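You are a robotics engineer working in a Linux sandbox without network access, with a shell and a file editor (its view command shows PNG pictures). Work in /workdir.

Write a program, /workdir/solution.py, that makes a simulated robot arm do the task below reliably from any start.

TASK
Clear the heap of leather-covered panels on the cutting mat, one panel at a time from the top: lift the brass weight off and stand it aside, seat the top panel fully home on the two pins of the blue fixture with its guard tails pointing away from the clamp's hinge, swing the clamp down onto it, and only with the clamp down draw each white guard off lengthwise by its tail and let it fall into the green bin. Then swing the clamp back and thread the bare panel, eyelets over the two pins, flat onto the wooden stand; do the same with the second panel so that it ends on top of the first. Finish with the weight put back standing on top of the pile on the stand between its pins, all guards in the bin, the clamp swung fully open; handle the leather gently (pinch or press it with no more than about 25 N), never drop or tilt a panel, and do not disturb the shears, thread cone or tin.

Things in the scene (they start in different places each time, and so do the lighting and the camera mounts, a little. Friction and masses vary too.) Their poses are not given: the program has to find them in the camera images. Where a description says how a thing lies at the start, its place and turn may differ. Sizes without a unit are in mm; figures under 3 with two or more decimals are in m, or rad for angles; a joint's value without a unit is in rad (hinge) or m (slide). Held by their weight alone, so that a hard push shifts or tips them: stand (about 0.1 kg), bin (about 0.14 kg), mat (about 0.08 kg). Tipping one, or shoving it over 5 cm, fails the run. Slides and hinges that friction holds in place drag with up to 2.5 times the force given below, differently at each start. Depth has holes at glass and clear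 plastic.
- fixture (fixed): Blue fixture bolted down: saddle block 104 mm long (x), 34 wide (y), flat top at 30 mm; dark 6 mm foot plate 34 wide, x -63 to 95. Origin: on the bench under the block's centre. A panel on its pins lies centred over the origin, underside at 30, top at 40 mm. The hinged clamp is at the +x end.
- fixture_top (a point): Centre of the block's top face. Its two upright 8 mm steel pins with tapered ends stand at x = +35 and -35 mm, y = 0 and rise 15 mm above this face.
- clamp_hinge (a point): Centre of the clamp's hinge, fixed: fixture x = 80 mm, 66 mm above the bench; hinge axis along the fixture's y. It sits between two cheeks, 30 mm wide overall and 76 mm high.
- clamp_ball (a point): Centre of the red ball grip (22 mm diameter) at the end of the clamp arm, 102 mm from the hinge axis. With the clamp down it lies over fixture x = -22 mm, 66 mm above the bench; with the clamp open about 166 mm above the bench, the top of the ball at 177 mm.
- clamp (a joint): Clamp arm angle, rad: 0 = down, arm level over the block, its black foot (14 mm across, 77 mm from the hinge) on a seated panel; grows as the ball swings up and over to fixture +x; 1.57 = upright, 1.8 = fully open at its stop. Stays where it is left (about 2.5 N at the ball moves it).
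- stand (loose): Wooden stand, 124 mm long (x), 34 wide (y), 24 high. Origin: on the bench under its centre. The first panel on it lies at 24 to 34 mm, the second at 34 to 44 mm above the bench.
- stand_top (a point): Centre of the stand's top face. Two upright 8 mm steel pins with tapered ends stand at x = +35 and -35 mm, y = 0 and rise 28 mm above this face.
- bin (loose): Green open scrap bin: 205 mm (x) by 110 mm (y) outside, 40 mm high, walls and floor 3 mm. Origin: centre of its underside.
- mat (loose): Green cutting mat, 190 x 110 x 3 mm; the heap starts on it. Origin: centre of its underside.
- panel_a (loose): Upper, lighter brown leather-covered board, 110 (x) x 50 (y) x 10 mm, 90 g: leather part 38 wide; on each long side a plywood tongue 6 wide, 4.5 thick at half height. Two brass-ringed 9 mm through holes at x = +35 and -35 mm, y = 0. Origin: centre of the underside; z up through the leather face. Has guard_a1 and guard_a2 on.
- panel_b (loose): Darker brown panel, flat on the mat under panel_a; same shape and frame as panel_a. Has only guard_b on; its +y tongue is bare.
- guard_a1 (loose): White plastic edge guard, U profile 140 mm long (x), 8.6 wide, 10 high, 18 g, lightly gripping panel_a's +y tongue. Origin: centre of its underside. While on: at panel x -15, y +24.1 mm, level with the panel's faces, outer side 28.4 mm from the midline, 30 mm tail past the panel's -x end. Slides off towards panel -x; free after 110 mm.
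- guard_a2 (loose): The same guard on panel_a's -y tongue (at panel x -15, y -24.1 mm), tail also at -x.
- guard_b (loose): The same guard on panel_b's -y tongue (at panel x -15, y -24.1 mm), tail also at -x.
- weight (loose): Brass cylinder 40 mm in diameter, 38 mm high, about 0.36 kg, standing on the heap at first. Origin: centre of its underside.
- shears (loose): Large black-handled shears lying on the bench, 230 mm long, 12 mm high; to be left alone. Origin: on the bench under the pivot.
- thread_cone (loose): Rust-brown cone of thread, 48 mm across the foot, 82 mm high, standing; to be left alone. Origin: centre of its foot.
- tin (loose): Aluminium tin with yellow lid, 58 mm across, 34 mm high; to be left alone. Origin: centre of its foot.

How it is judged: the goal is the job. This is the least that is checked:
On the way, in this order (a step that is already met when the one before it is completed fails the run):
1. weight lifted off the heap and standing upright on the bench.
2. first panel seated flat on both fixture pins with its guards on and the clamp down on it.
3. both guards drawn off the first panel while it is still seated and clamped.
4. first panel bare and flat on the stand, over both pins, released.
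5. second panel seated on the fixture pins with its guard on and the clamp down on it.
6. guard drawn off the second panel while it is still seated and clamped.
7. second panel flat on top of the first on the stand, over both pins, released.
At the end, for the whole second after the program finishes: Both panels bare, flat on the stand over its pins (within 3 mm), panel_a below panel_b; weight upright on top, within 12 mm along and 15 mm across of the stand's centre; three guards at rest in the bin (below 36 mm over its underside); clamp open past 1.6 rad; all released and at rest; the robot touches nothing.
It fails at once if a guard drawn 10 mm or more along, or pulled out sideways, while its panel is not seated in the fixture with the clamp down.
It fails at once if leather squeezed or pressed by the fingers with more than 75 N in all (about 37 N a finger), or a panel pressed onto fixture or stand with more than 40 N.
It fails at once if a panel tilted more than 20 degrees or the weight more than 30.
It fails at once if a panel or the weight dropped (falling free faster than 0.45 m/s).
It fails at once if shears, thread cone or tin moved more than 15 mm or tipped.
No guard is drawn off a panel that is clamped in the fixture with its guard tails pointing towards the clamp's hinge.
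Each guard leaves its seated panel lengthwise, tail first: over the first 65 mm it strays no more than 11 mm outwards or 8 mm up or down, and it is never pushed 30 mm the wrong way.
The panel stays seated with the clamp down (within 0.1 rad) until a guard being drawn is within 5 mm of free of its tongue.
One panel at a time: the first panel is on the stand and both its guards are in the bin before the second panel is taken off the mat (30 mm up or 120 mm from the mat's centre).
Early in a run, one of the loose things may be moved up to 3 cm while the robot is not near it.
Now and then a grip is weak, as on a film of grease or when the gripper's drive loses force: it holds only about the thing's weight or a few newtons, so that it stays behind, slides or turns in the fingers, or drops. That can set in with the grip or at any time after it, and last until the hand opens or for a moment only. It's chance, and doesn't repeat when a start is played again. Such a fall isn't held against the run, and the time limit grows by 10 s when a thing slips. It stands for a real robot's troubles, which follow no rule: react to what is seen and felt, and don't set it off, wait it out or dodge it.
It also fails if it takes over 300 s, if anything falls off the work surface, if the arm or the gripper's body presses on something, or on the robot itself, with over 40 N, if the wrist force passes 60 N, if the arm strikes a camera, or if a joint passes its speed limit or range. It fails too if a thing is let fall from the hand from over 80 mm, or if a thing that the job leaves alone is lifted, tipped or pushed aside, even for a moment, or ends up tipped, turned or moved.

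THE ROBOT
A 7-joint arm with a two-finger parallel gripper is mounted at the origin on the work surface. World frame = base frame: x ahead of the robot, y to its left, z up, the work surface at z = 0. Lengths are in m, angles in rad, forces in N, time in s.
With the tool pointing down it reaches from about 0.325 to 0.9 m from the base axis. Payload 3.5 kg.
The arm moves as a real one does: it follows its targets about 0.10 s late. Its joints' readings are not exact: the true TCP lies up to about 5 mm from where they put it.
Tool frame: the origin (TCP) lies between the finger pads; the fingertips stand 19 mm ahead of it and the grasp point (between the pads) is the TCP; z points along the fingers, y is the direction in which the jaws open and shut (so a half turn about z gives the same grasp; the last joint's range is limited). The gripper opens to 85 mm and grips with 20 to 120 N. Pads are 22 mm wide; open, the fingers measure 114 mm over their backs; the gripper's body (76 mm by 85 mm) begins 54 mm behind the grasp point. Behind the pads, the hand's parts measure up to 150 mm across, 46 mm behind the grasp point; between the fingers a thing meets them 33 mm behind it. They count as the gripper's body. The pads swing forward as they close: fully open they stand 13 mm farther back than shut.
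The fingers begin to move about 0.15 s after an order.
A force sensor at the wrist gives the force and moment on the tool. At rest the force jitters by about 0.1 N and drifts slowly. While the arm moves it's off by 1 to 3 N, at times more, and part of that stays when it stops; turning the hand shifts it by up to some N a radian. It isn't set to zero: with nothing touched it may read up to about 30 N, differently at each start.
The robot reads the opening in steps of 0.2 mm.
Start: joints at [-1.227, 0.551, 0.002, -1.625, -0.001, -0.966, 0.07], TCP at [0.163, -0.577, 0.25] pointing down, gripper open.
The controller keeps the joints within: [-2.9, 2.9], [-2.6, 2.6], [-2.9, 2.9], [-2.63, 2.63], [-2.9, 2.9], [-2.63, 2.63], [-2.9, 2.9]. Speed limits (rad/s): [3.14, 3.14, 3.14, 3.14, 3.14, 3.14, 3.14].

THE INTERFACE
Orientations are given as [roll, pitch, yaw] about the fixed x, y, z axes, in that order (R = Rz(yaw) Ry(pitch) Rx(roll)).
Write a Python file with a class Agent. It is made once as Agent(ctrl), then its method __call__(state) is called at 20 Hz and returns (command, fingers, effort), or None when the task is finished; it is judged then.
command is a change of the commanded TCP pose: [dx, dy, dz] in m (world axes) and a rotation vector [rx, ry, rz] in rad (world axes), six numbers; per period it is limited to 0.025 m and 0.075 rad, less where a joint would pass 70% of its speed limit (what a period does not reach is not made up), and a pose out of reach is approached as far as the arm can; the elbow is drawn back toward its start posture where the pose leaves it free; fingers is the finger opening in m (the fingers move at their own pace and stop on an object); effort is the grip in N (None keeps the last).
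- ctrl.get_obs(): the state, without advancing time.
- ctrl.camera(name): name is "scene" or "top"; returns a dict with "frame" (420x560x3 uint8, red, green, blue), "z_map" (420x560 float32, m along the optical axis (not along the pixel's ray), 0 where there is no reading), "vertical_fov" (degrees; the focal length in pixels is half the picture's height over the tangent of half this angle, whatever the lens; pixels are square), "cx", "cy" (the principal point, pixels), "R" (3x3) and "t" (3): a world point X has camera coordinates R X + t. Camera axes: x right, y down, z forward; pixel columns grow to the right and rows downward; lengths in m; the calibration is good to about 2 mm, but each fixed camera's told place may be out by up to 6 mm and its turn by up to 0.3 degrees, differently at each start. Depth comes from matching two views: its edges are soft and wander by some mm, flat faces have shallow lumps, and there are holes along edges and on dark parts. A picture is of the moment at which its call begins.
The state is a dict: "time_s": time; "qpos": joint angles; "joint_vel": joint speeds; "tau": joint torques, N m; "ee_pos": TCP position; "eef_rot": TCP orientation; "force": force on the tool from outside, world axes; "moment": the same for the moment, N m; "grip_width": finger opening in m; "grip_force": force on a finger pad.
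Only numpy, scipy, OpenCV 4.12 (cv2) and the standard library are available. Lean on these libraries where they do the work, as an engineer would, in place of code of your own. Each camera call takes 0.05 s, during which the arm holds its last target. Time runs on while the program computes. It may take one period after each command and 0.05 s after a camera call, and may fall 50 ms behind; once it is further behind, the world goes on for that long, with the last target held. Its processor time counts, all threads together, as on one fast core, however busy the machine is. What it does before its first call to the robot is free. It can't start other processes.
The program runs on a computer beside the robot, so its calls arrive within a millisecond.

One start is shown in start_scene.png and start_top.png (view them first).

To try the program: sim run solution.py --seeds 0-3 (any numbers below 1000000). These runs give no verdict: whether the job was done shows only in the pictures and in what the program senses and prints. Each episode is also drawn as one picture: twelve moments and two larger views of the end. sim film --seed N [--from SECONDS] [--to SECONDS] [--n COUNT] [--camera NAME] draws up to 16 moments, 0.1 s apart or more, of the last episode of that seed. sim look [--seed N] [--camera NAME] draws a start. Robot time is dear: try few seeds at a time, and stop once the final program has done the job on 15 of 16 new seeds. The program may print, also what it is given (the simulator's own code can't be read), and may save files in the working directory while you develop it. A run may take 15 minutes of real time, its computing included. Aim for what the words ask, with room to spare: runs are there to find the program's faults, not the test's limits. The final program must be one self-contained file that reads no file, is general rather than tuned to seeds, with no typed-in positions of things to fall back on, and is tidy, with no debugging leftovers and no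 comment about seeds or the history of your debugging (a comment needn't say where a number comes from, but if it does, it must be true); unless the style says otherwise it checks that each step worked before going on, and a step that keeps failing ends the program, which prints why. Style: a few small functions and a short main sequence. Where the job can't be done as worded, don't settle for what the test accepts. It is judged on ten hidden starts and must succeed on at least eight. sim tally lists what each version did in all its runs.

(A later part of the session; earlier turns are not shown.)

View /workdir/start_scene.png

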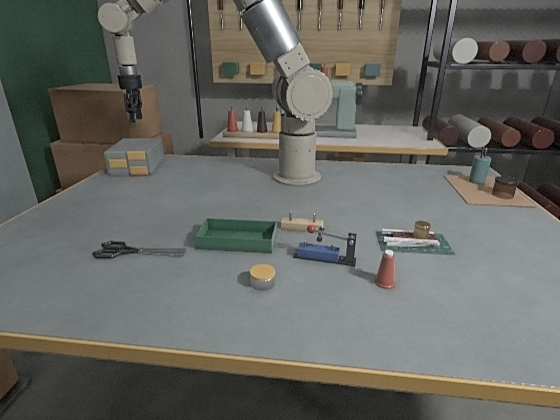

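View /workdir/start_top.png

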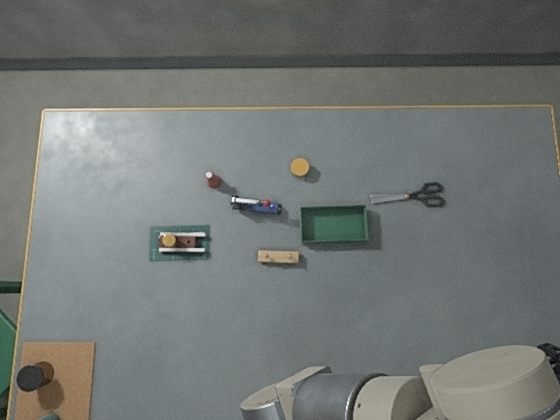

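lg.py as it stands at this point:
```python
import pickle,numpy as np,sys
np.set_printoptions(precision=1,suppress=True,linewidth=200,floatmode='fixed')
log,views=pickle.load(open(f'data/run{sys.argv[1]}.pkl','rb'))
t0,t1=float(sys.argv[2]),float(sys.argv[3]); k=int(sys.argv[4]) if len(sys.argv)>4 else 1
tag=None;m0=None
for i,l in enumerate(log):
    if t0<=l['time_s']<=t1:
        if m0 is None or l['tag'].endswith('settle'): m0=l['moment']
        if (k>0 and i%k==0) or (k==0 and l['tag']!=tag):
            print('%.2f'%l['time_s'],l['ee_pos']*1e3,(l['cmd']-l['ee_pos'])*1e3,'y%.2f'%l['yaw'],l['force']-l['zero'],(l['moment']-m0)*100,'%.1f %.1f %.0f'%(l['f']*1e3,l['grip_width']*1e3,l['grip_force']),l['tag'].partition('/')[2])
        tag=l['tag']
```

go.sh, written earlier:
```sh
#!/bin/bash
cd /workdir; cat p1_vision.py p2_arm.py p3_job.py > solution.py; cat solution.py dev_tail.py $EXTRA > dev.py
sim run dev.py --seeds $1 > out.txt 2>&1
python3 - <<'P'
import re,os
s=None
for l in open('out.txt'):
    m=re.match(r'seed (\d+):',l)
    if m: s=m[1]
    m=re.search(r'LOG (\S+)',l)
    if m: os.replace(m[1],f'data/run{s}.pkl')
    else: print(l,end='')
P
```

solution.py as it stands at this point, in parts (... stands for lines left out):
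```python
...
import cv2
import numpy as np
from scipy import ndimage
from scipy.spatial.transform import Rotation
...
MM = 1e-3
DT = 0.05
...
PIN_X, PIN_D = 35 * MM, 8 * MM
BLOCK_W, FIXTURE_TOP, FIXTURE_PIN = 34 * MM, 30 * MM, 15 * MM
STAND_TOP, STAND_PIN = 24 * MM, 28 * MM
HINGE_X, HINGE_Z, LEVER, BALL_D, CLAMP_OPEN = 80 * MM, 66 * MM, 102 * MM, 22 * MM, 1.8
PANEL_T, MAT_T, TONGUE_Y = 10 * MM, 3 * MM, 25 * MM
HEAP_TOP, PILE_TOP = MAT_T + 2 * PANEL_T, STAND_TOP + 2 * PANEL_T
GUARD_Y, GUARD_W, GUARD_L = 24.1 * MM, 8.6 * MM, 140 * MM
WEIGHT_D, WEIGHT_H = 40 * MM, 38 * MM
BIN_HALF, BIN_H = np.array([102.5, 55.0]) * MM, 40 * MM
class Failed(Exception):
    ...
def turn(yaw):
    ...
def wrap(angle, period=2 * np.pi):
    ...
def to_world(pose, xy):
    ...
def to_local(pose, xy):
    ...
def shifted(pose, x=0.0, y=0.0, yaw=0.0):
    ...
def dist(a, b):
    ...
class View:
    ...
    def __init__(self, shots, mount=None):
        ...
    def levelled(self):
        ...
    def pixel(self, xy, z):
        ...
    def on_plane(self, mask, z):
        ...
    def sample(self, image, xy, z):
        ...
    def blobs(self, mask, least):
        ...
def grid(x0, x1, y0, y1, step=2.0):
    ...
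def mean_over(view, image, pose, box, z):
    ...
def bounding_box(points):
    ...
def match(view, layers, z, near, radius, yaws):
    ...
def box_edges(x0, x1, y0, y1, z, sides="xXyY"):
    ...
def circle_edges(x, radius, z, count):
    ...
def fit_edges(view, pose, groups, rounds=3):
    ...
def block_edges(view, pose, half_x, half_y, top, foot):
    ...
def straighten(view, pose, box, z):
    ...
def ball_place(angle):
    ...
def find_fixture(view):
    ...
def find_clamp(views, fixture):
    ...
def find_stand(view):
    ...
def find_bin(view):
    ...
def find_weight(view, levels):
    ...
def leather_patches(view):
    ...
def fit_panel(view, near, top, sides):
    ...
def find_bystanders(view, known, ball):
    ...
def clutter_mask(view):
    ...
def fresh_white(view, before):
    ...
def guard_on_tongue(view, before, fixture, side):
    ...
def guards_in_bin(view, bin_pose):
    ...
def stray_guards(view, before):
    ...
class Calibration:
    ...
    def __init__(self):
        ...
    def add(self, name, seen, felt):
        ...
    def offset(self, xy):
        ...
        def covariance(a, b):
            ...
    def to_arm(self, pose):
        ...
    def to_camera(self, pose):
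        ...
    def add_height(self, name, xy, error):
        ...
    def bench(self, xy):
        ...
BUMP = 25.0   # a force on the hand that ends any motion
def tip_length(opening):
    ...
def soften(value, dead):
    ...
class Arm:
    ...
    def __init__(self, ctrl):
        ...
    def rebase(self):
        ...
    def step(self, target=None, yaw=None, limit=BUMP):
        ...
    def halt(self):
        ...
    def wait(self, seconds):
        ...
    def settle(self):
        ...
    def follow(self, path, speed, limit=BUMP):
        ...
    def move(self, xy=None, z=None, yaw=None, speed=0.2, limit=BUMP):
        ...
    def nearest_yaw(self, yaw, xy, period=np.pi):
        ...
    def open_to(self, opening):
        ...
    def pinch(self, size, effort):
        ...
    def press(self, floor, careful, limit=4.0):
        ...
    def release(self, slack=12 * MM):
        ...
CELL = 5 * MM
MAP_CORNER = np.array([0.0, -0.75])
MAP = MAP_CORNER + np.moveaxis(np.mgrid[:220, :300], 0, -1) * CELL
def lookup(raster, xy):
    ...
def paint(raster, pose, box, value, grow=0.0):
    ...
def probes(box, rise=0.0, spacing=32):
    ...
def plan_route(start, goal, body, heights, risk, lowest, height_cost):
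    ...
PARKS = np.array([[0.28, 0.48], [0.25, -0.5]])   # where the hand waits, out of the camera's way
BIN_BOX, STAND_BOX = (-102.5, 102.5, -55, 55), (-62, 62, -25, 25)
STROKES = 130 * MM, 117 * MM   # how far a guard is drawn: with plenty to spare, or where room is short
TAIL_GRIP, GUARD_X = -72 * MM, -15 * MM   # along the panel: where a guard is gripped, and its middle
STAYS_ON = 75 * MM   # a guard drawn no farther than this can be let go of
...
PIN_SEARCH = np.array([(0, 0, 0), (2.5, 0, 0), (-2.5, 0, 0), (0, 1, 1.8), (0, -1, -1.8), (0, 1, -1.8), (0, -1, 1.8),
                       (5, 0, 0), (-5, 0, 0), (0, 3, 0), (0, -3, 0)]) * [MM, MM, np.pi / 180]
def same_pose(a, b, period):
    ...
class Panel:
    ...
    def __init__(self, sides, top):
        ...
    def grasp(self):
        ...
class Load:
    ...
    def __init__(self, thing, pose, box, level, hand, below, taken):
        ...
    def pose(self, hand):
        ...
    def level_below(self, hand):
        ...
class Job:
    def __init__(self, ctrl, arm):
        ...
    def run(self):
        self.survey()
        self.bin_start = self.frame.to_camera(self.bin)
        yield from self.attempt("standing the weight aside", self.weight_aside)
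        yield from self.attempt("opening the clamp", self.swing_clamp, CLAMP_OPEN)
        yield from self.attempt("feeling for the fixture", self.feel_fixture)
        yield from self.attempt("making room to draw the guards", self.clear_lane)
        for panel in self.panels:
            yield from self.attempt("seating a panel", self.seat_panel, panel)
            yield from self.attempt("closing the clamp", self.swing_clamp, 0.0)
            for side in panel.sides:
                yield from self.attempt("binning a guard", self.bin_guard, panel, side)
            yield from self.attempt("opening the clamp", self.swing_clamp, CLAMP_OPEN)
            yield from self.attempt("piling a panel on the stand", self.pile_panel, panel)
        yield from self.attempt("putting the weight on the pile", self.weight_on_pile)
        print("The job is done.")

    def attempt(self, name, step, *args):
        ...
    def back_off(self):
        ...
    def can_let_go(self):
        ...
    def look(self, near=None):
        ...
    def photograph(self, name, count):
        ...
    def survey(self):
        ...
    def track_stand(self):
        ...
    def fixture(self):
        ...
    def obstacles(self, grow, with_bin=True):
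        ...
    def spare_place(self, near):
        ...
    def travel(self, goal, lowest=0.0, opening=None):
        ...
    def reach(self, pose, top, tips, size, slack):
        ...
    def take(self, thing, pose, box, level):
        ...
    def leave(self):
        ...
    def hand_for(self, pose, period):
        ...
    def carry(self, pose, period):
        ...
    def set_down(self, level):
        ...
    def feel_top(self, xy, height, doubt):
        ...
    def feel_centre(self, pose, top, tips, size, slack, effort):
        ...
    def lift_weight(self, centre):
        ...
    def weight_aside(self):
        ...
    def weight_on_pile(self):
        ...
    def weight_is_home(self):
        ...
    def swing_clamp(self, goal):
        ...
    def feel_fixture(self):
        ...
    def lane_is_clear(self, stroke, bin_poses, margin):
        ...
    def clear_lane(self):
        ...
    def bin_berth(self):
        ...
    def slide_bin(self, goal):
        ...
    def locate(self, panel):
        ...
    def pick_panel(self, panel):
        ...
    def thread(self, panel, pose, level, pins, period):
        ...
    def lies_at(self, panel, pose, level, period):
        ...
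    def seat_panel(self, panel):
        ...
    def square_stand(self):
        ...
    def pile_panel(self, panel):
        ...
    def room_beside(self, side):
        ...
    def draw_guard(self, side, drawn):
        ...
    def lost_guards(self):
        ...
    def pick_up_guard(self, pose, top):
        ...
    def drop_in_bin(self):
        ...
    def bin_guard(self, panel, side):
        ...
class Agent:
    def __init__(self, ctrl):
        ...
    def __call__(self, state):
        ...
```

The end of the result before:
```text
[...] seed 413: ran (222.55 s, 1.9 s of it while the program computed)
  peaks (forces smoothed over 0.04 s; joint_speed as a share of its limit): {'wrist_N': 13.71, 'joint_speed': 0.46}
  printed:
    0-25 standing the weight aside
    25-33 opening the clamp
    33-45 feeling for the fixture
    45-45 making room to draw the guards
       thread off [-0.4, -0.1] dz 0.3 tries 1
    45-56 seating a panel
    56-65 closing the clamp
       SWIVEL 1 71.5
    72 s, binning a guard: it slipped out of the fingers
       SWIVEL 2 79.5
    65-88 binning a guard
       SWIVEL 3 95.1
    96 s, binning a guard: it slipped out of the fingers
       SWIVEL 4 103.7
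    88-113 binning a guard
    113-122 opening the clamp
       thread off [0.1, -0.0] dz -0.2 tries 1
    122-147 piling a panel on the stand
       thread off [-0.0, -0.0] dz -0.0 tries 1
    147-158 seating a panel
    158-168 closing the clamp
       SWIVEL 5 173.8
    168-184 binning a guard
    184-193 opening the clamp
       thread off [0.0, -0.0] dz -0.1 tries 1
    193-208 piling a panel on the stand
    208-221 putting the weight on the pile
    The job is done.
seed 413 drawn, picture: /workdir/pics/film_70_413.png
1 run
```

```bash
cd /workdir && cat > zoom.sh <<'E'
seed=$1; shift; rm -f z*.png; i=0
while [ $# -gt 0 ]; do sim film --seed $seed --from $1 --to $2 --n 4 --camera scene >/dev/null; cp $(ls -t pics/part_* | head -1) z$i.png; i=$((i+1)); shift 2; done
python3 - <<'P'
import cv2,glob,numpy as np
r=[]
for f in sorted(glob.glob('z?.png')):
    im=cv2.imread(f); h,w=450,600
    for y in (0,h):
        for x in (0,w):
            t=im[y:y+h,x:x+w]; c=cv2.resize(t[130:330,150:370],None,fx=1.8,fy=1.8,interpolation=cv2.INTER_CUBIC); c[:16,:110]=t[:16,:110]; r.append(c)
cv2.imwrite('a.png',np.vstack([np.hstack(r[i:i+4]) for i in range(0,len(r),4)]))
P
E
cat > x2.py <<'E'

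# let each guard swivel: fingers eased to about the guard's width during the carry
_B=Agent
class Agent(_B):
    n=0; prev=False; t0=None
    def __call__(s,st):
        t=st['time_s']; on='/'.join(TAG)=='binning a guard/travel' and s.arm.held is not None
        if on and not s.prev: s.n+=1; s.t0=t+0.7; print('   SWIVEL',s.n,round(s.t0,1))
        s.prev=on
        dur,gap={1:(1.0,.00855),2:(8,.00857),3:(.5,.00858)}.get(s.n,(0,0))
        act=s.t0 is not None and s.t0<=t<s.t0+dur and s.arm.held
        r=_B.__call__(s,st)
        return (r[0],gap,r[2]) if r and act else r
E
python3 lg.py 413 79.3 81 2 | cut -c1-150; bash zoom.sh 413 69.5 72 79.5 84 175 180
```

View /workdir/a.png

```text
79.39 [ 637.4 -264.4  112.3] [-0.0  0.6 32.1] y-1.77 [-0.0 -0.8 -0.9] [ 0.6  0.1 -0.1] 2.6 8.4 39 travel
79.49 [ 637.2 -264.3  135.7] [ 0.1  0.5 30.4] y-1.77 [-0.5 -0.4 -0.5] [ 1.1 -0.1 -0.3] 2.6 8.4 39 travel
79.59 [ 637.3 -264.3  158.8] [ 0.0  0.5 21.6] y-1.77 [0.0 0.8 0.2] [ 0.2  0.5 -1.3] 2.6 8.4 39 travel
79.69 [ 638.0 -264.5  178.1] [-0.6  0.7  7.0] y-1.77 [-0.6 -0.4  0.1] [ 0.5  0.5 -0.8] 2.6 8.4 39 travel
79.79 [ 638.4 -264.5  187.1] [-1.1  1.0 -1.7] y-1.77 [ 0.3 -0.3  0.9] [ 0.0 -0.9 -1.3] 2.6 8.6 32 travel
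79.89 [ 637.2 -263.7  186.2] [-1.4  4.8 -0.8] y-1.77 [-0.5  0.3 -0.3] [ 1.2  3.0 -0.4] 2.6 8.6 32 travel
79.99 [ 635.9 -262.5  184.9] [-4.7 17.8  0.5] y-1.75 [ 0.2 -0.9  0.1] [-6.6 -0.4  0.3] 2.6 8.6 32 travel
80.09 [ 632.2 -253.6  182.9] [-8.0 30.4  2.5] y-1.73 [-0.2 -0.8 -0.5] [-9.4 -0.8 -0.0] 2.6 8.6 32 travel
80.19 [ 626.9 -233.7  183.6] [-10.3  33.8   1.8] y-1.70 [-0.2 -0.8 -0.2] [-2.5 -2.7  0.4] 2.6 8.6 32 travel
80.29 [ 619.9 -210.2  184.6] [-10.8  33.5   0.8] y-1.68 [-0.5 -0.0  0.6] [-0.2 -0.9  1.2] 2.6 8.6 32 travel
80.39 [ 612.5 -186.7  185.3] [-11.0  33.2   0.2] y-1.65 [-0.3 -0.0  0.4] [ 0.6 -1.0  2.0] 2.6 8.6 32 travel
80.49 [ 605.0 -163.4  185.5] [-11.1  33.2  -0.1] y-1.62 [-0.5  0.1  1.0] [ 0.2 -0.5  2.8] 2.6 8.6 32 travel
80.59 [ 597.5 -140.2  185.6] [-11.1  33.2  -0.2] y-1.60 [-1.2  0.4  0.7] [-0.1 -1.4  2.8] 2.6 8.6 32 travel
80.69 [ 590.0 -117.0  185.8] [-11.1  32.9  -0.4] y-1.57 [-0.3 -0.0 -0.5] [ 0.0 -1.8  4.0] 2.6 8.6 32 travel
80.79 [582.5 -93.8 185.9] [-9.6 28.3 -0.5] y-1.55 [ 0.7 -0.2  0.7] [ 1.0 -1.0  3.9] 2.6 8.6 32 travel
80.89 [575.6 -72.2 186.2] [-5.7 15.8 -0.8] y-1.54 [0.1 1.5 0.1] [6.1 0.5 5.1] 2.6 8.6 32 travel
80.99 [571.3 -58.0 186.5] [-2.0  3.2 -1.1] y-1.54 [ 0.3  1.6 -0.5] [10.1  0.7  4.6] 2.6 8.6 32 travel
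```

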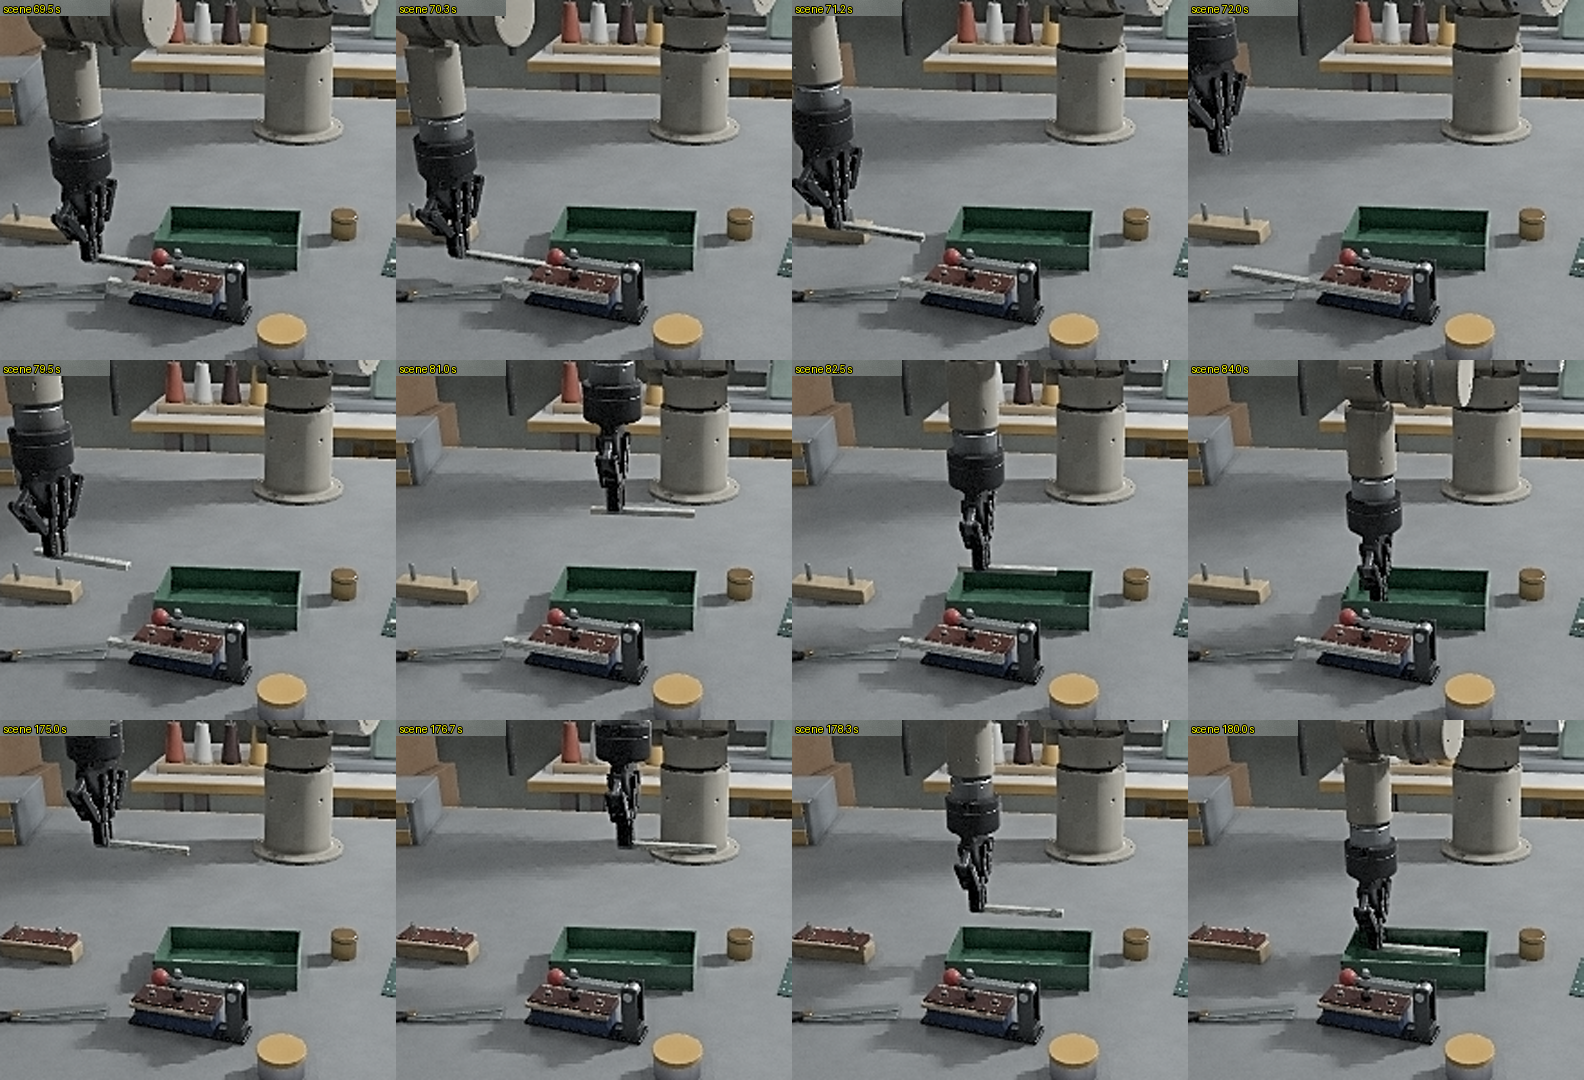

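```bash
cd /workdir && sed -i 's/dur,gap={.*}.get/dur,gap={1:(0.8,.00845),2:(8,.0084)}.get/' x2.py && cat >> x2.py <<'E'
_run=Job.swing_clamp
class Stop(Failed): pass
_att=Job.attempt
def att(s,name,*a):
    if name=='opening the clamp' and s.binned: raise Failed('end of test')
    return (yield from _att(s,name,*a))
Job.attempt=att
E
EXTRA=x2.py ./go.sh 413 | grep -v ' cal '; python3 lg.py 413 70 96 0 | cut -c1-150; bash zoom.sh 413 72 75 75.5 77.5 87 90 90.5 93
```

View /workdir/a.png

```text
seed 413: ran (97.74 s, 0.54 s of it while the program computed)
  peaks (forces smoothed over 0.04 s; joint_speed as a share of its limit): {'wrist_N': 14.68, 'joint_speed': 0.46}
  printed:
    0-25 standing the weight aside
    25-33 opening the clamp
    33-45 feeling for the fixture
    45-45 making room to draw the guards
       thread off [-0.2, -0.1] dz 0.2 tries 1
    45-56 seating a panel
    56-65 closing the clamp
       SWIVEL 1 71.4
    65-80 binning a guard
       SWIVEL 2 87.2
    80-96 binning a guard
    Giving up: end of test
seed 413 drawn, picture: /workdir/pics/film_71_413.png
1 run
70.00 [ 639.3 -256.0   50.3] [-1.5 -9.6  0.1] y-1.73 [-0.2 -0.0 -0.3] [0.0 0.0 0.0] 1.6 7.1 39 draw_guard
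70.60 [ 634.0 -288.1   50.2] [0.3 0.4 0.5] y-1.73 [ 0.0  0.2 -0.1] [-4.4  1.1 -0.4] 1.6 7.1 39 travel
72.95 [563.6 -54.5 197.1] [-0.7  1.2 -1.3] y-1.60 [0.0 0.0 0.0] [ 4.1 -0.9  2.6] 1.6 7.6 23 
75.20 [ 560.5 -121.3   45.6] [ 0.7 -0.3 -1.3] y-1.60 [-0.8 -1.0 -0.7] [0.0 0.0 0.0] 1.6 7.6 23 settle
75.45 [ 560.6 -121.5   44.0] [ 0.5 -0.1 -0.6] y-1.60 [-0.1  0.1 -0.2] [0.9 2.7 0.1] 1.6 7.6 23 press
76.45 [ 561.2 -121.6   29.0] [-0.0 -0.0 -1.3] y-1.60 [-0.1 -0.2  0.1] [ 0.4  1.6 -0.1] 1.6 7.6 23 release
76.90 [ 561.3 -121.6   28.8] [-0.1 -0.0  0.5] y-1.60 [-0.3  0.1 -0.1] [2.4 1.8 0.3] 15.6 15.7 0 look/travel
79.70 [ 248.2 -498.8  206.3] [ 1.8 -1.2  0.6] y-1.60 [-0.9 -0.8 -0.3] [-4.3  6.6  0.7] 15.6 15.7 0 look
80.05 [ 250.3 -499.5  206.8] [-0.1 -0.4 -0.0] y-1.60 [-0.0  0.2 -0.0] [ 0.8  1.7 -0.2] 17.6 15.7 0 draw_guard/reach/travel
82.00 [ 700.5 -164.1   77.8] [ 2.1 -3.0  3.4] y-1.73 [ 0.3  0.9 -0.2] [ 7.8 -1.4 -2.9] 17.6 17.6 0 draw_guard/reach
83.10 [ 702.6 -167.0   51.0] [ 0.1 -0.1 -0.6] y-1.73 [-0.2  0.0  0.1] [0.0 0.0 0.0] 17.6 17.6 0 draw_guard/pinch/settle
83.40 [ 702.3 -167.0   49.6] [ 0.3 -0.1  0.7] y-1.73 [ 0.0 -0.0  0.0] [-0.0 -0.4  0.1] 16.3 17.6 0 draw_guard/pinch
84.15 [ 702.7 -167.1   50.4] [-0.2 -0.5 -0.1] y-1.73 [-0.1 -0.1  0.7] [ 1.9 -1.1 -0.4] 1.6 7.1 39 draw_guard
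86.50 [ 681.5 -295.9   50.2] [0.3 0.5 0.5] y-1.73 [-0.2 -0.0  0.3] [-2.5  1.2 -0.0] 1.6 7.1 39 travel
89.20 [546.8 -57.7 197.6] [-1.5  2.5 -1.8] y-1.54 [0.0 0.0 0.0] [ 6.1 -2.8  4.4] 1.6 8.4 5 
91.45 [ 546.8 -123.3   45.6] [ 0.6 -0.3 -1.3] y-1.54 [ 0.0 -0.7 -0.8] [0.0 0.0 0.0] 1.6 8.4 5 settle
91.70 [ 546.8 -123.5   44.0] [ 0.6 -0.1 -0.6] y-1.54 [-0.2  0.0 -0.1] [0.7 1.4 0.4] 1.6 8.4 5 press
92.80 [ 547.4 -123.6   31.4] [-0.3  0.3 -0.0] y-1.54 [-1.9  1.2 10.2] [25.2 29.6  1.3] 1.6 8.4 11 release
93.25 [ 547.2 -123.9   31.6] [0.2 0.3 0.1] y-1.54 [-1.8  0.2  3.2] [ 7.4 27.4  1.6] 16.4 16.2 2 look/travel
96.00 [ 248.1 -498.8  206.1] [ 1.9 -1.2  0.8] y-1.54 [-0.4 -0.2  0.3] [-4.3  6.2  0.2] 16.4 16.4 0 look
```

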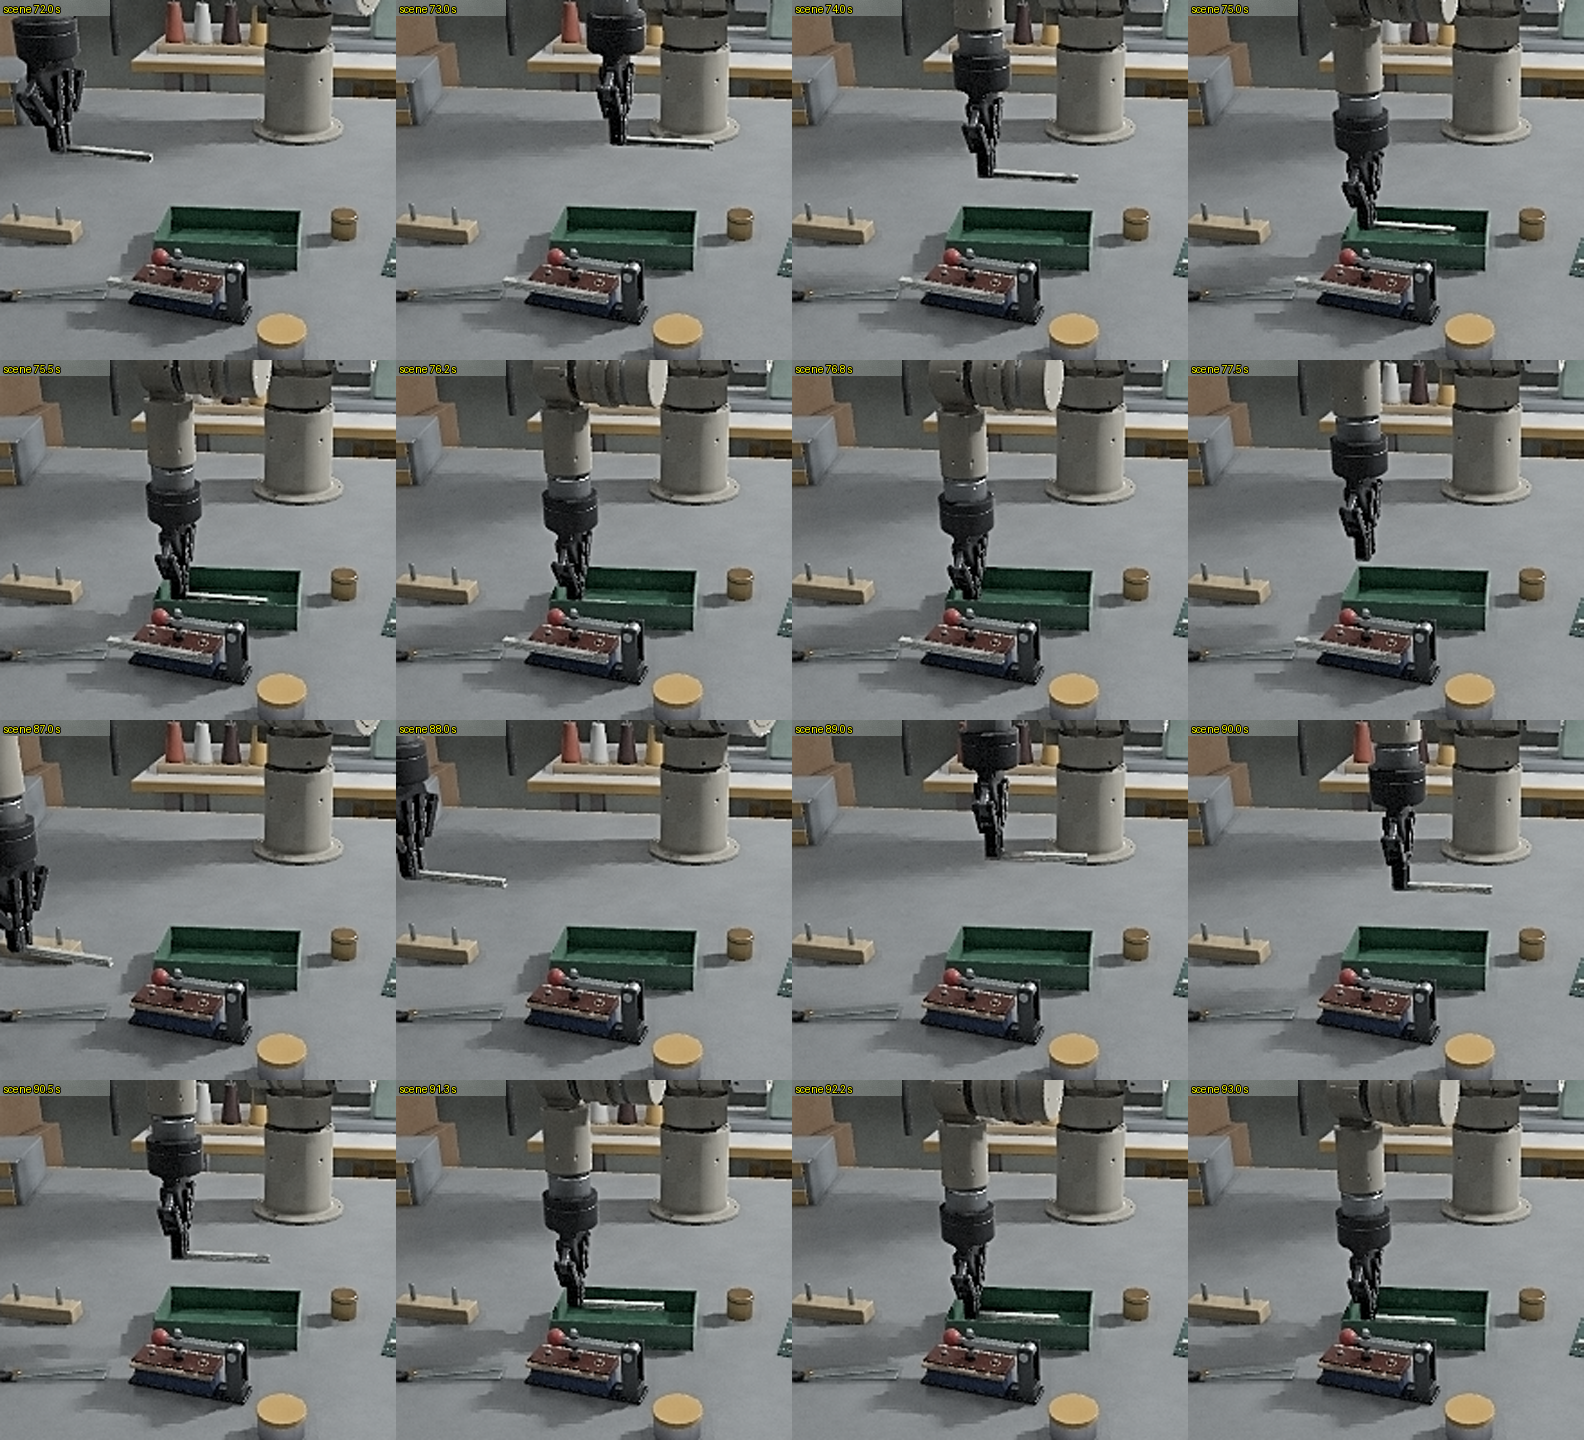

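```bash
cd /workdir && python3 - <<'E'
from solution import *
import pickle
log,views=pickle.load(open('data/run413.pkl','rb')); im=[]
for s,t in views[::2]:
    v=View(s); B=find_bin(v); print(t,B.round(4))
    p=np.clip(v.sample(v.rgb*130,to_world(B,grid(-125,125,-75,75,.6)),.04),0,255).astype(np.uint8)[...,::-1].copy()
    cv2.rectangle(p,(int(22.5/.6),int(20/.6)),(int(227.5/.6),int(130/.6)),(0,0,255)); im.append(p)
cv2.imwrite('b.png',np.vstack([np.hstack(im[:3]),np.hstack(im[3:6])]))
E
sed -i 's/dur,gap={.*}.get/dur,gap={1:(8,.00857),2:(1.2,.00854)}.get/' x2.py; EXTRA=x2.py ./go.sh 413 | grep -v ' cal '; python3 lg.py 413 70 100 0 | cut -c1-150; bash zoom.sh 413 72 75 75.5 77.5 87.5 90 90.5 93
```

View /workdir/a.png

View /workdir/b.png

```text
 [ 0.5534 -0.0374  1.6054]
standing the weight aside/look [ 0.5286 -0.0598  1.6102]
standing the weight aside/look [ 0.5283 -0.052   1.6104]
feeling for the fixture/look [ 0.5346 -0.0579  1.5445]
binning a guard/look [ 0.541  -0.0604  1.6013]
binning a guard/look [ 0.5411 -0.0606  1.6009]
seed 413: ran (119.02 s, 0.62 s of it while the program computed)
  peaks (forces smoothed over 0.04 s; joint_speed as a share of its limit): {'wrist_N': 11.65, 'joint_speed': 0.46}
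  printed:
    0-26 standing the weight aside
    26-33 opening the clamp
    33-45 feeling for the fixture
    45-45 making room to draw the guards
       thread off [-0.2, -0.1] dz 0.2 tries 1
    45-56 seating a panel
    56-65 closing the clamp
    69 s, binning a guard: the grip went weak
       SWIVEL 1 79.7
    88 s, binning a guard: the guard is not in the bin
       SWIVEL 2 94.7
    65-101 binning a guard
       SWIVEL 3 108.7
    101-118 binning a guard
    Giving up: end of test
seed 413 drawn, picture: /workdir/pics/film_72_413.png
1 run
70.03 [ 655.5 -159.4  145.8] [-0.4  0.2 32.0] y-1.74 [ 0.1  0.5 -0.7] [0.0 0.0 0.0] 20.6 20.6 0 look/travel
72.18 [ 248.9 -499.3  207.5] [ 1.1 -0.7 -0.7] y-1.74 [-0.6 -0.7  0.1] [-3.9  5.8  0.7] 20.6 20.6 0 look
72.53 [ 250.7 -499.5  207.0] [-0.5 -0.3 -0.2] y-1.74 [-0.0 -0.1 -0.1] [0.3 1.0 0.6] 17.6 20.6 0 draw_guard/reach/travel
74.38 [ 652.8 -157.3   79.0] [ 2.0 -1.8  2.2] y-1.74 [ 0.3  0.6 -0.5] [ 5.9 -3.6  1.1] 17.6 17.6 0 draw_guard/reach
75.48 [ 654.7 -159.1   50.9] [ 0.1 -0.1 -0.6] y-1.74 [ 0.2  1.1 -0.1] [0.0 0.0 0.0] 17.6 17.6 0 draw_guard/pinch/settle
75.83 [ 654.6 -159.1   49.7] [ 0.2 -0.1  0.6] y-1.74 [-0.0 -0.1  0.1] [-0.4  0.9 -0.8] 16.3 17.6 0 draw_guard/pinch
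76.58 [ 654.8 -159.1   50.4] [-0.1 -0.5 -0.0] y-1.74 [-0.3  0.0  1.0] [4.1 7.9 0.3] 1.6 7.1 39 draw_guard
78.93 [ 632.8 -287.7   50.2] [0.3 0.4 0.5] y-1.74 [-0.2 -0.2  0.0] [-2.1  1.9 -0.8] 1.6 7.1 39 travel
81.28 [570.2 -55.9 197.1] [-0.7  1.3 -1.2] y-1.54 [0.0 0.0 0.0] [ 6.7 -1.2  4.3] 1.6 8.6 0 
83.53 [ 571.0 -122.7   45.6] [ 0.7 -0.3 -1.3] y-1.54 [-0.1 -1.0 -1.2] [0.0 0.0 0.0] 1.6 8.6 0 settle
83.78 [ 571.1 -122.9   44.0] [ 0.5 -0.1 -0.6] y-1.54 [-0.2  0.0 -0.1] [1.0 2.2 0.0] 1.6 8.6 0 press
84.78 [ 571.6 -122.9   29.3] [-0.0 -0.0 -1.3] y-1.54 [0.1 0.0 0.2] [ 0.4  2.0 -0.1] 1.6 8.6 0 release
85.28 [ 571.5 -122.8   29.0] [ 0.2 -0.1  0.5] y-1.54 [-0.3  0.2 -0.3] [2.7 8.3 0.8] 16.6 16.6 0 look/travel
88.08 [ 248.3 -498.9  206.4] [ 1.7 -1.1  0.5] y-1.54 [-0.7 -0.5 -0.3] [-4.8  6.9 -0.4] 16.6 16.6 0 look
88.43 [ 250.3 -499.5  206.9] [-0.3 -0.5  0.5] y-1.54 [-0.2  0.1 -0.0] [-0.1  1.8 -0.3] 16.6 16.6 0 
88.93 [ 250.6 -500.0  235.1] [-0.3  0.5  1.8] y-1.54 [-0.3 -0.4  0.6] [ 1.1  2.2 -0.2] 16.6 16.6 0 look/travel
89.13 [ 250.7 -499.5  237.2] [-0.7 -0.5 -0.6] y-1.54 [0.1 0.1 0.0] [ 0.9  1.7 -0.0] 16.6 16.6 0 look
89.48 [ 250.0 -499.8  236.5] [ 0.1 -0.1  0.0] y-1.54 [-0.0 -0.0 -0.1] [-0.8  1.6  0.1] 20.6 16.6 0 reach/travel
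91.53 [624.0 -64.8  74.6] [ 1.8 -1.1  1.8] y-1.56 [0.3 0.6 0.0] [ 5.7 -2.2 -1.4] 20.6 20.6 0 reach
92.78 [625.7 -65.8  22.0] [ 0.1 -0.0 -0.7] y-1.56 [0.5 0.1 1.2] [0.0 0.0 0.0] 20.6 20.6 0 pinch/settle
93.13 [625.5 -65.8  20.8] [ 0.3 -0.0  0.5] y-1.56 [-0.0 -0.1  0.0] [0.4 0.1 0.3] 19.3 20.6 0 pinch
93.98 [626.1 -65.8  21.5] [-0.3 -0.0  0.2] y-1.56 [0.4 0.2 1.7] [ 5.1 -7.8  0.0] 2.6 6.9 41 travel
95.28 [574.0 -55.4 140.4] [-3.6  1.0 -0.1] y-1.53 [0.0 0.0 0.0] [ 3.0 11.5  0.2] 2.6 8.6 1 
96.48 [570.1 -54.2  46.7] [ 0.7 -0.1 -1.3] y-1.53 [ 1.9 -0.3 -0.8] [0.0 0.0 0.0] 2.6 7.6 22 settle
96.73 [570.7 -54.3  45.3] [ 0.1 -0.1 -0.7] y-1.53 [-0.2  0.0 -0.2] [-0.7  2.2 -0.7] 2.6 7.6 22 press
97.73 [570.9 -54.3  30.2] [-0.1 -0.1 -1.4] y-1.53 [ 0.1 -0.1  0.1] [-0.1  0.9 -0.3] 2.6 7.6 22 release
98.18 [570.2 -54.4  29.9] [0.6 0.2 0.6] y-1.53 [-0.9 -0.1  0.4] [-1.4 16.3  0.6] 15.6 15.7 0 look/travel
```

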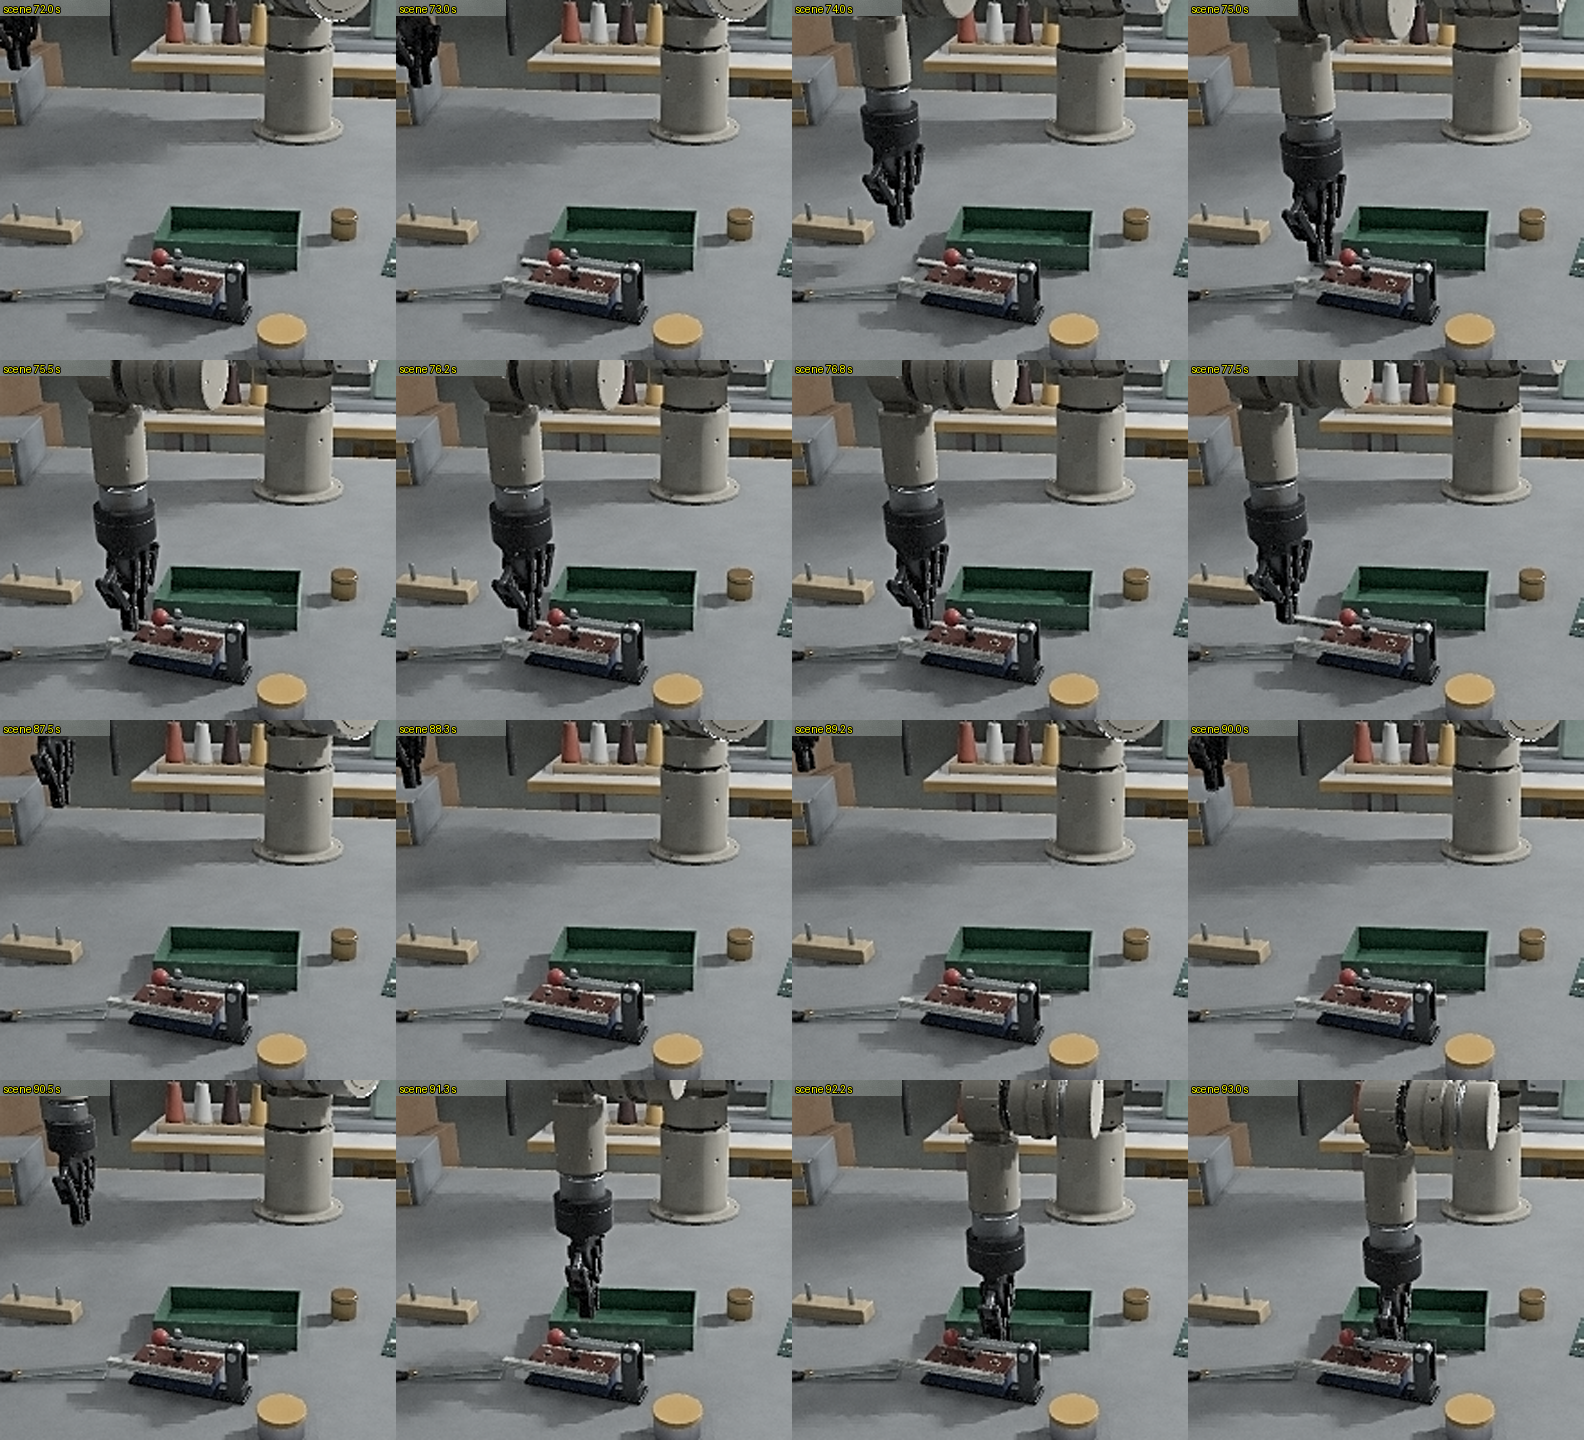

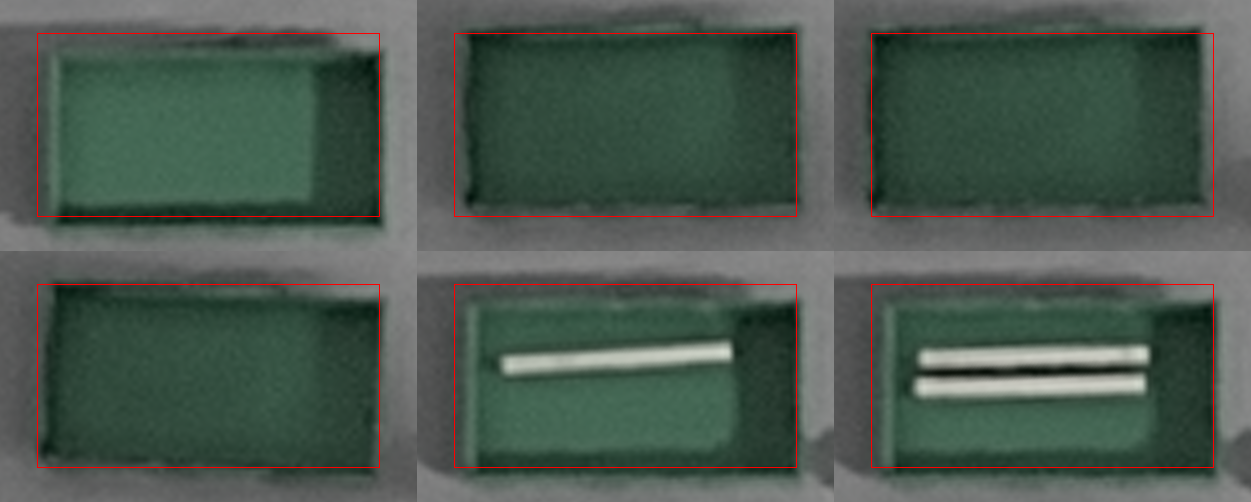

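```bash
cd /workdir && cat > t17.py <<'E'
from solution import *
import pickle,glob
def fb(view):
    green = (view.red < -0.12) & (view.yellow > 0.07)
    for mask, _ in view.blobs(green, 900):
        pose, length, width = bounding_box(view.on_plane(mask, BIN_H))
        rim = np.array(box_edges(-101, 101, -53, 53, BIN_H))[None, :, :2]
        if view.sample(view.height, to_world(pose, rim), BIN_H).mean() > 6 * MM and length > 0.17:
            tint = np.clip((view.red * view.light), 0.8 * np.percentile((view.red*view.light)[mask], 70), 0)
            inside = (-tint / -tint.min()).astype(np.float32)
            layers = [(inside, [((-100, 100, -54, 54), 1)])]
            pose, _ = match(view, layers, 0.6*BIN_H, pose, 16 * MM, pose[2] + np.radians(np.arange(-6, 7, 2)))
            return fit_edges(view, pose, [(inside, block_edges(view, pose, 102.5, 55, BIN_H, 0))], 4)
def fc(view):
    green = (view.red < -0.12) & (view.yellow > 0.07)
    for mask, _ in view.blobs(green, 900):
        mask = view.blobs(mask & (view.red < 0.6*np.median(view.red[mask])), 1)[0][0]
        pose, length, width = bounding_box(view.on_plane(mask, BIN_H))
        rim = np.array(box_edges(-101, 101, -53, 53, BIN_H))[None, :, :2]
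        if view.sample(view.height, to_world(pose, rim), BIN_H).mean() > 6 * MM and length > 0.17:
            return fit_edges(view, pose, [(-view.red, block_edges(view, pose, 102.5, 55, BIN_H, 0))], 4)
for fn in sorted(glob.glob('data/run*.pkl')):
    log,views=pickle.load(open(fn,'rb')); V=[View(s) for s,t in views[::2][1:10]]
    o=[]
    for f in (find_bin,fb,fc):
        P=np.array([f(v) for v in V]); P[:,2]=wrap(P[:,2]-1.57,np.pi)*.1; o.append(((np.ptp(P,axis=0)*1e3).round(1),(np.median(P,0)*1e3).round(0)))
    print(fn[8:-4].rjust(4),*[x[0] for x in o],'  ',o[1][1]-o[0][1],o[2][1]-o[0][1])
E
python3 t17.py
```

```text
   0 [0.2 0.2 0.5] [1.  1.9 0.7] [0.2 0.2 0.5]    [ 5.  4. -1.] [0. 0. 0.]
   1 [0.2 0.1 0.1] [0.6 1.1 0.8] [0.2 0.1 0.1]    [4. 6. 0.] [0. 0. 0.]
 110 [0.2 0.6 0.5] [0.1 1.6 0.4] [0.2 0.5 0.6]    [ 5.  4. -1.] [1. 0. 0.]
 118 [0.2 0.2 0.3] [0.1 0.1 0.3] [0.2 0.2 0.3]    [5. 4. 1.] [0. 0. 0.]
 124 [0.4 0.3 0.3] [0.3 0.9 0.6] [0.4 0.3 0.3]    [5. 5. 0.] [0. 0. 0.]
  14 [38.9 18.5 31.3] [43.1 16.6 31.7] [38.9 18.5 31.4]    [2. 4. 0.] [0. 0. 0.]
 181 [0.3 0.2 0.4] [0.2 1.  0.7] [0.3 0.2 0.4]    [5. 4. 0.] [0. 0. 0.]
   2 [ 0.9 12.9  0.4] [3.6 1.6 0.4] [0.2 0.2 0.3]    [ 5.  3. -1.] [0. 0. 0.]
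   3 [0.2 1.2 0.6] [1.9 1.3 2.3] [0.2 1.3 0.6]    [3. 2. 0.] [0. 0. 0.]
  30 [23.8 23.9 40.8] [22.7 35.5 40.9] [23.8 23.8 40.8]    [ 4. -6.  0.] [0. 0. 0.]
 300 [4.5 1.6 1.9] [5.9 2.5 1.6] [5.7 1.6 1.9]    [ 0. -1. -1.] [ 4.  0. -1.]
 301 [0.4 0.5 0.3] [1.9 2.6 0.6] [0.4 0.4 0.3]    [4. 2. 1.] [0. 0. 0.]
 302 [1.7 0.4 0.7] [1.5 1.  0.6] [1.6 0.4 0.7]    [ 0. -7.  0.] [0. 0. 0.]
 303 [11.1  1.2  1.7] [11.3  1.8  1.5] [11.2  1.2  1.7]    [-3.  3. -1.] [0. 0. 0.]
 304 [12.2  8.2  0.7] [13.1  9.9  2.7] [11.8  8.9  0.6]    [ 2. -5. -1.] [ 0. -4.  0.]
 305 [0.4 0.4 0.4] [0.2 1.1 0.2] [0.4 0.5 0.3]    [ 4.  4. -1.] [0. 0. 0.]
  32 [42.5  9.7 31.2] [43.3  6.  31.7] [41.4  9.4 31.2]    [ 3. -4. -1.] [ 0. -3. -1.]
  41 [0.2 2.  0.3] [0.4 1.2 1. ] [0.8 8.9 0.4]    [ 2.  7. -1.] [-1.  5. -1.]
 413 [15.   2.9  7.2] [2.2 2.3 2.3] [15.5  9.   1.3]    [-7.  4.  0.] [0. 0. 0.]
   6 [0.3 2.5 0.4] [0.3 0.6 0.8] [0.4 4.7 0.3]    [-3.  0.  0.] [ 0. -2.  0.]
  70 [0.2 0.2 0.4] [0.2 0.2 0.2] [0.3 0.2 0.4]    [4. 2. 0.] [0. 0. 0.]
```

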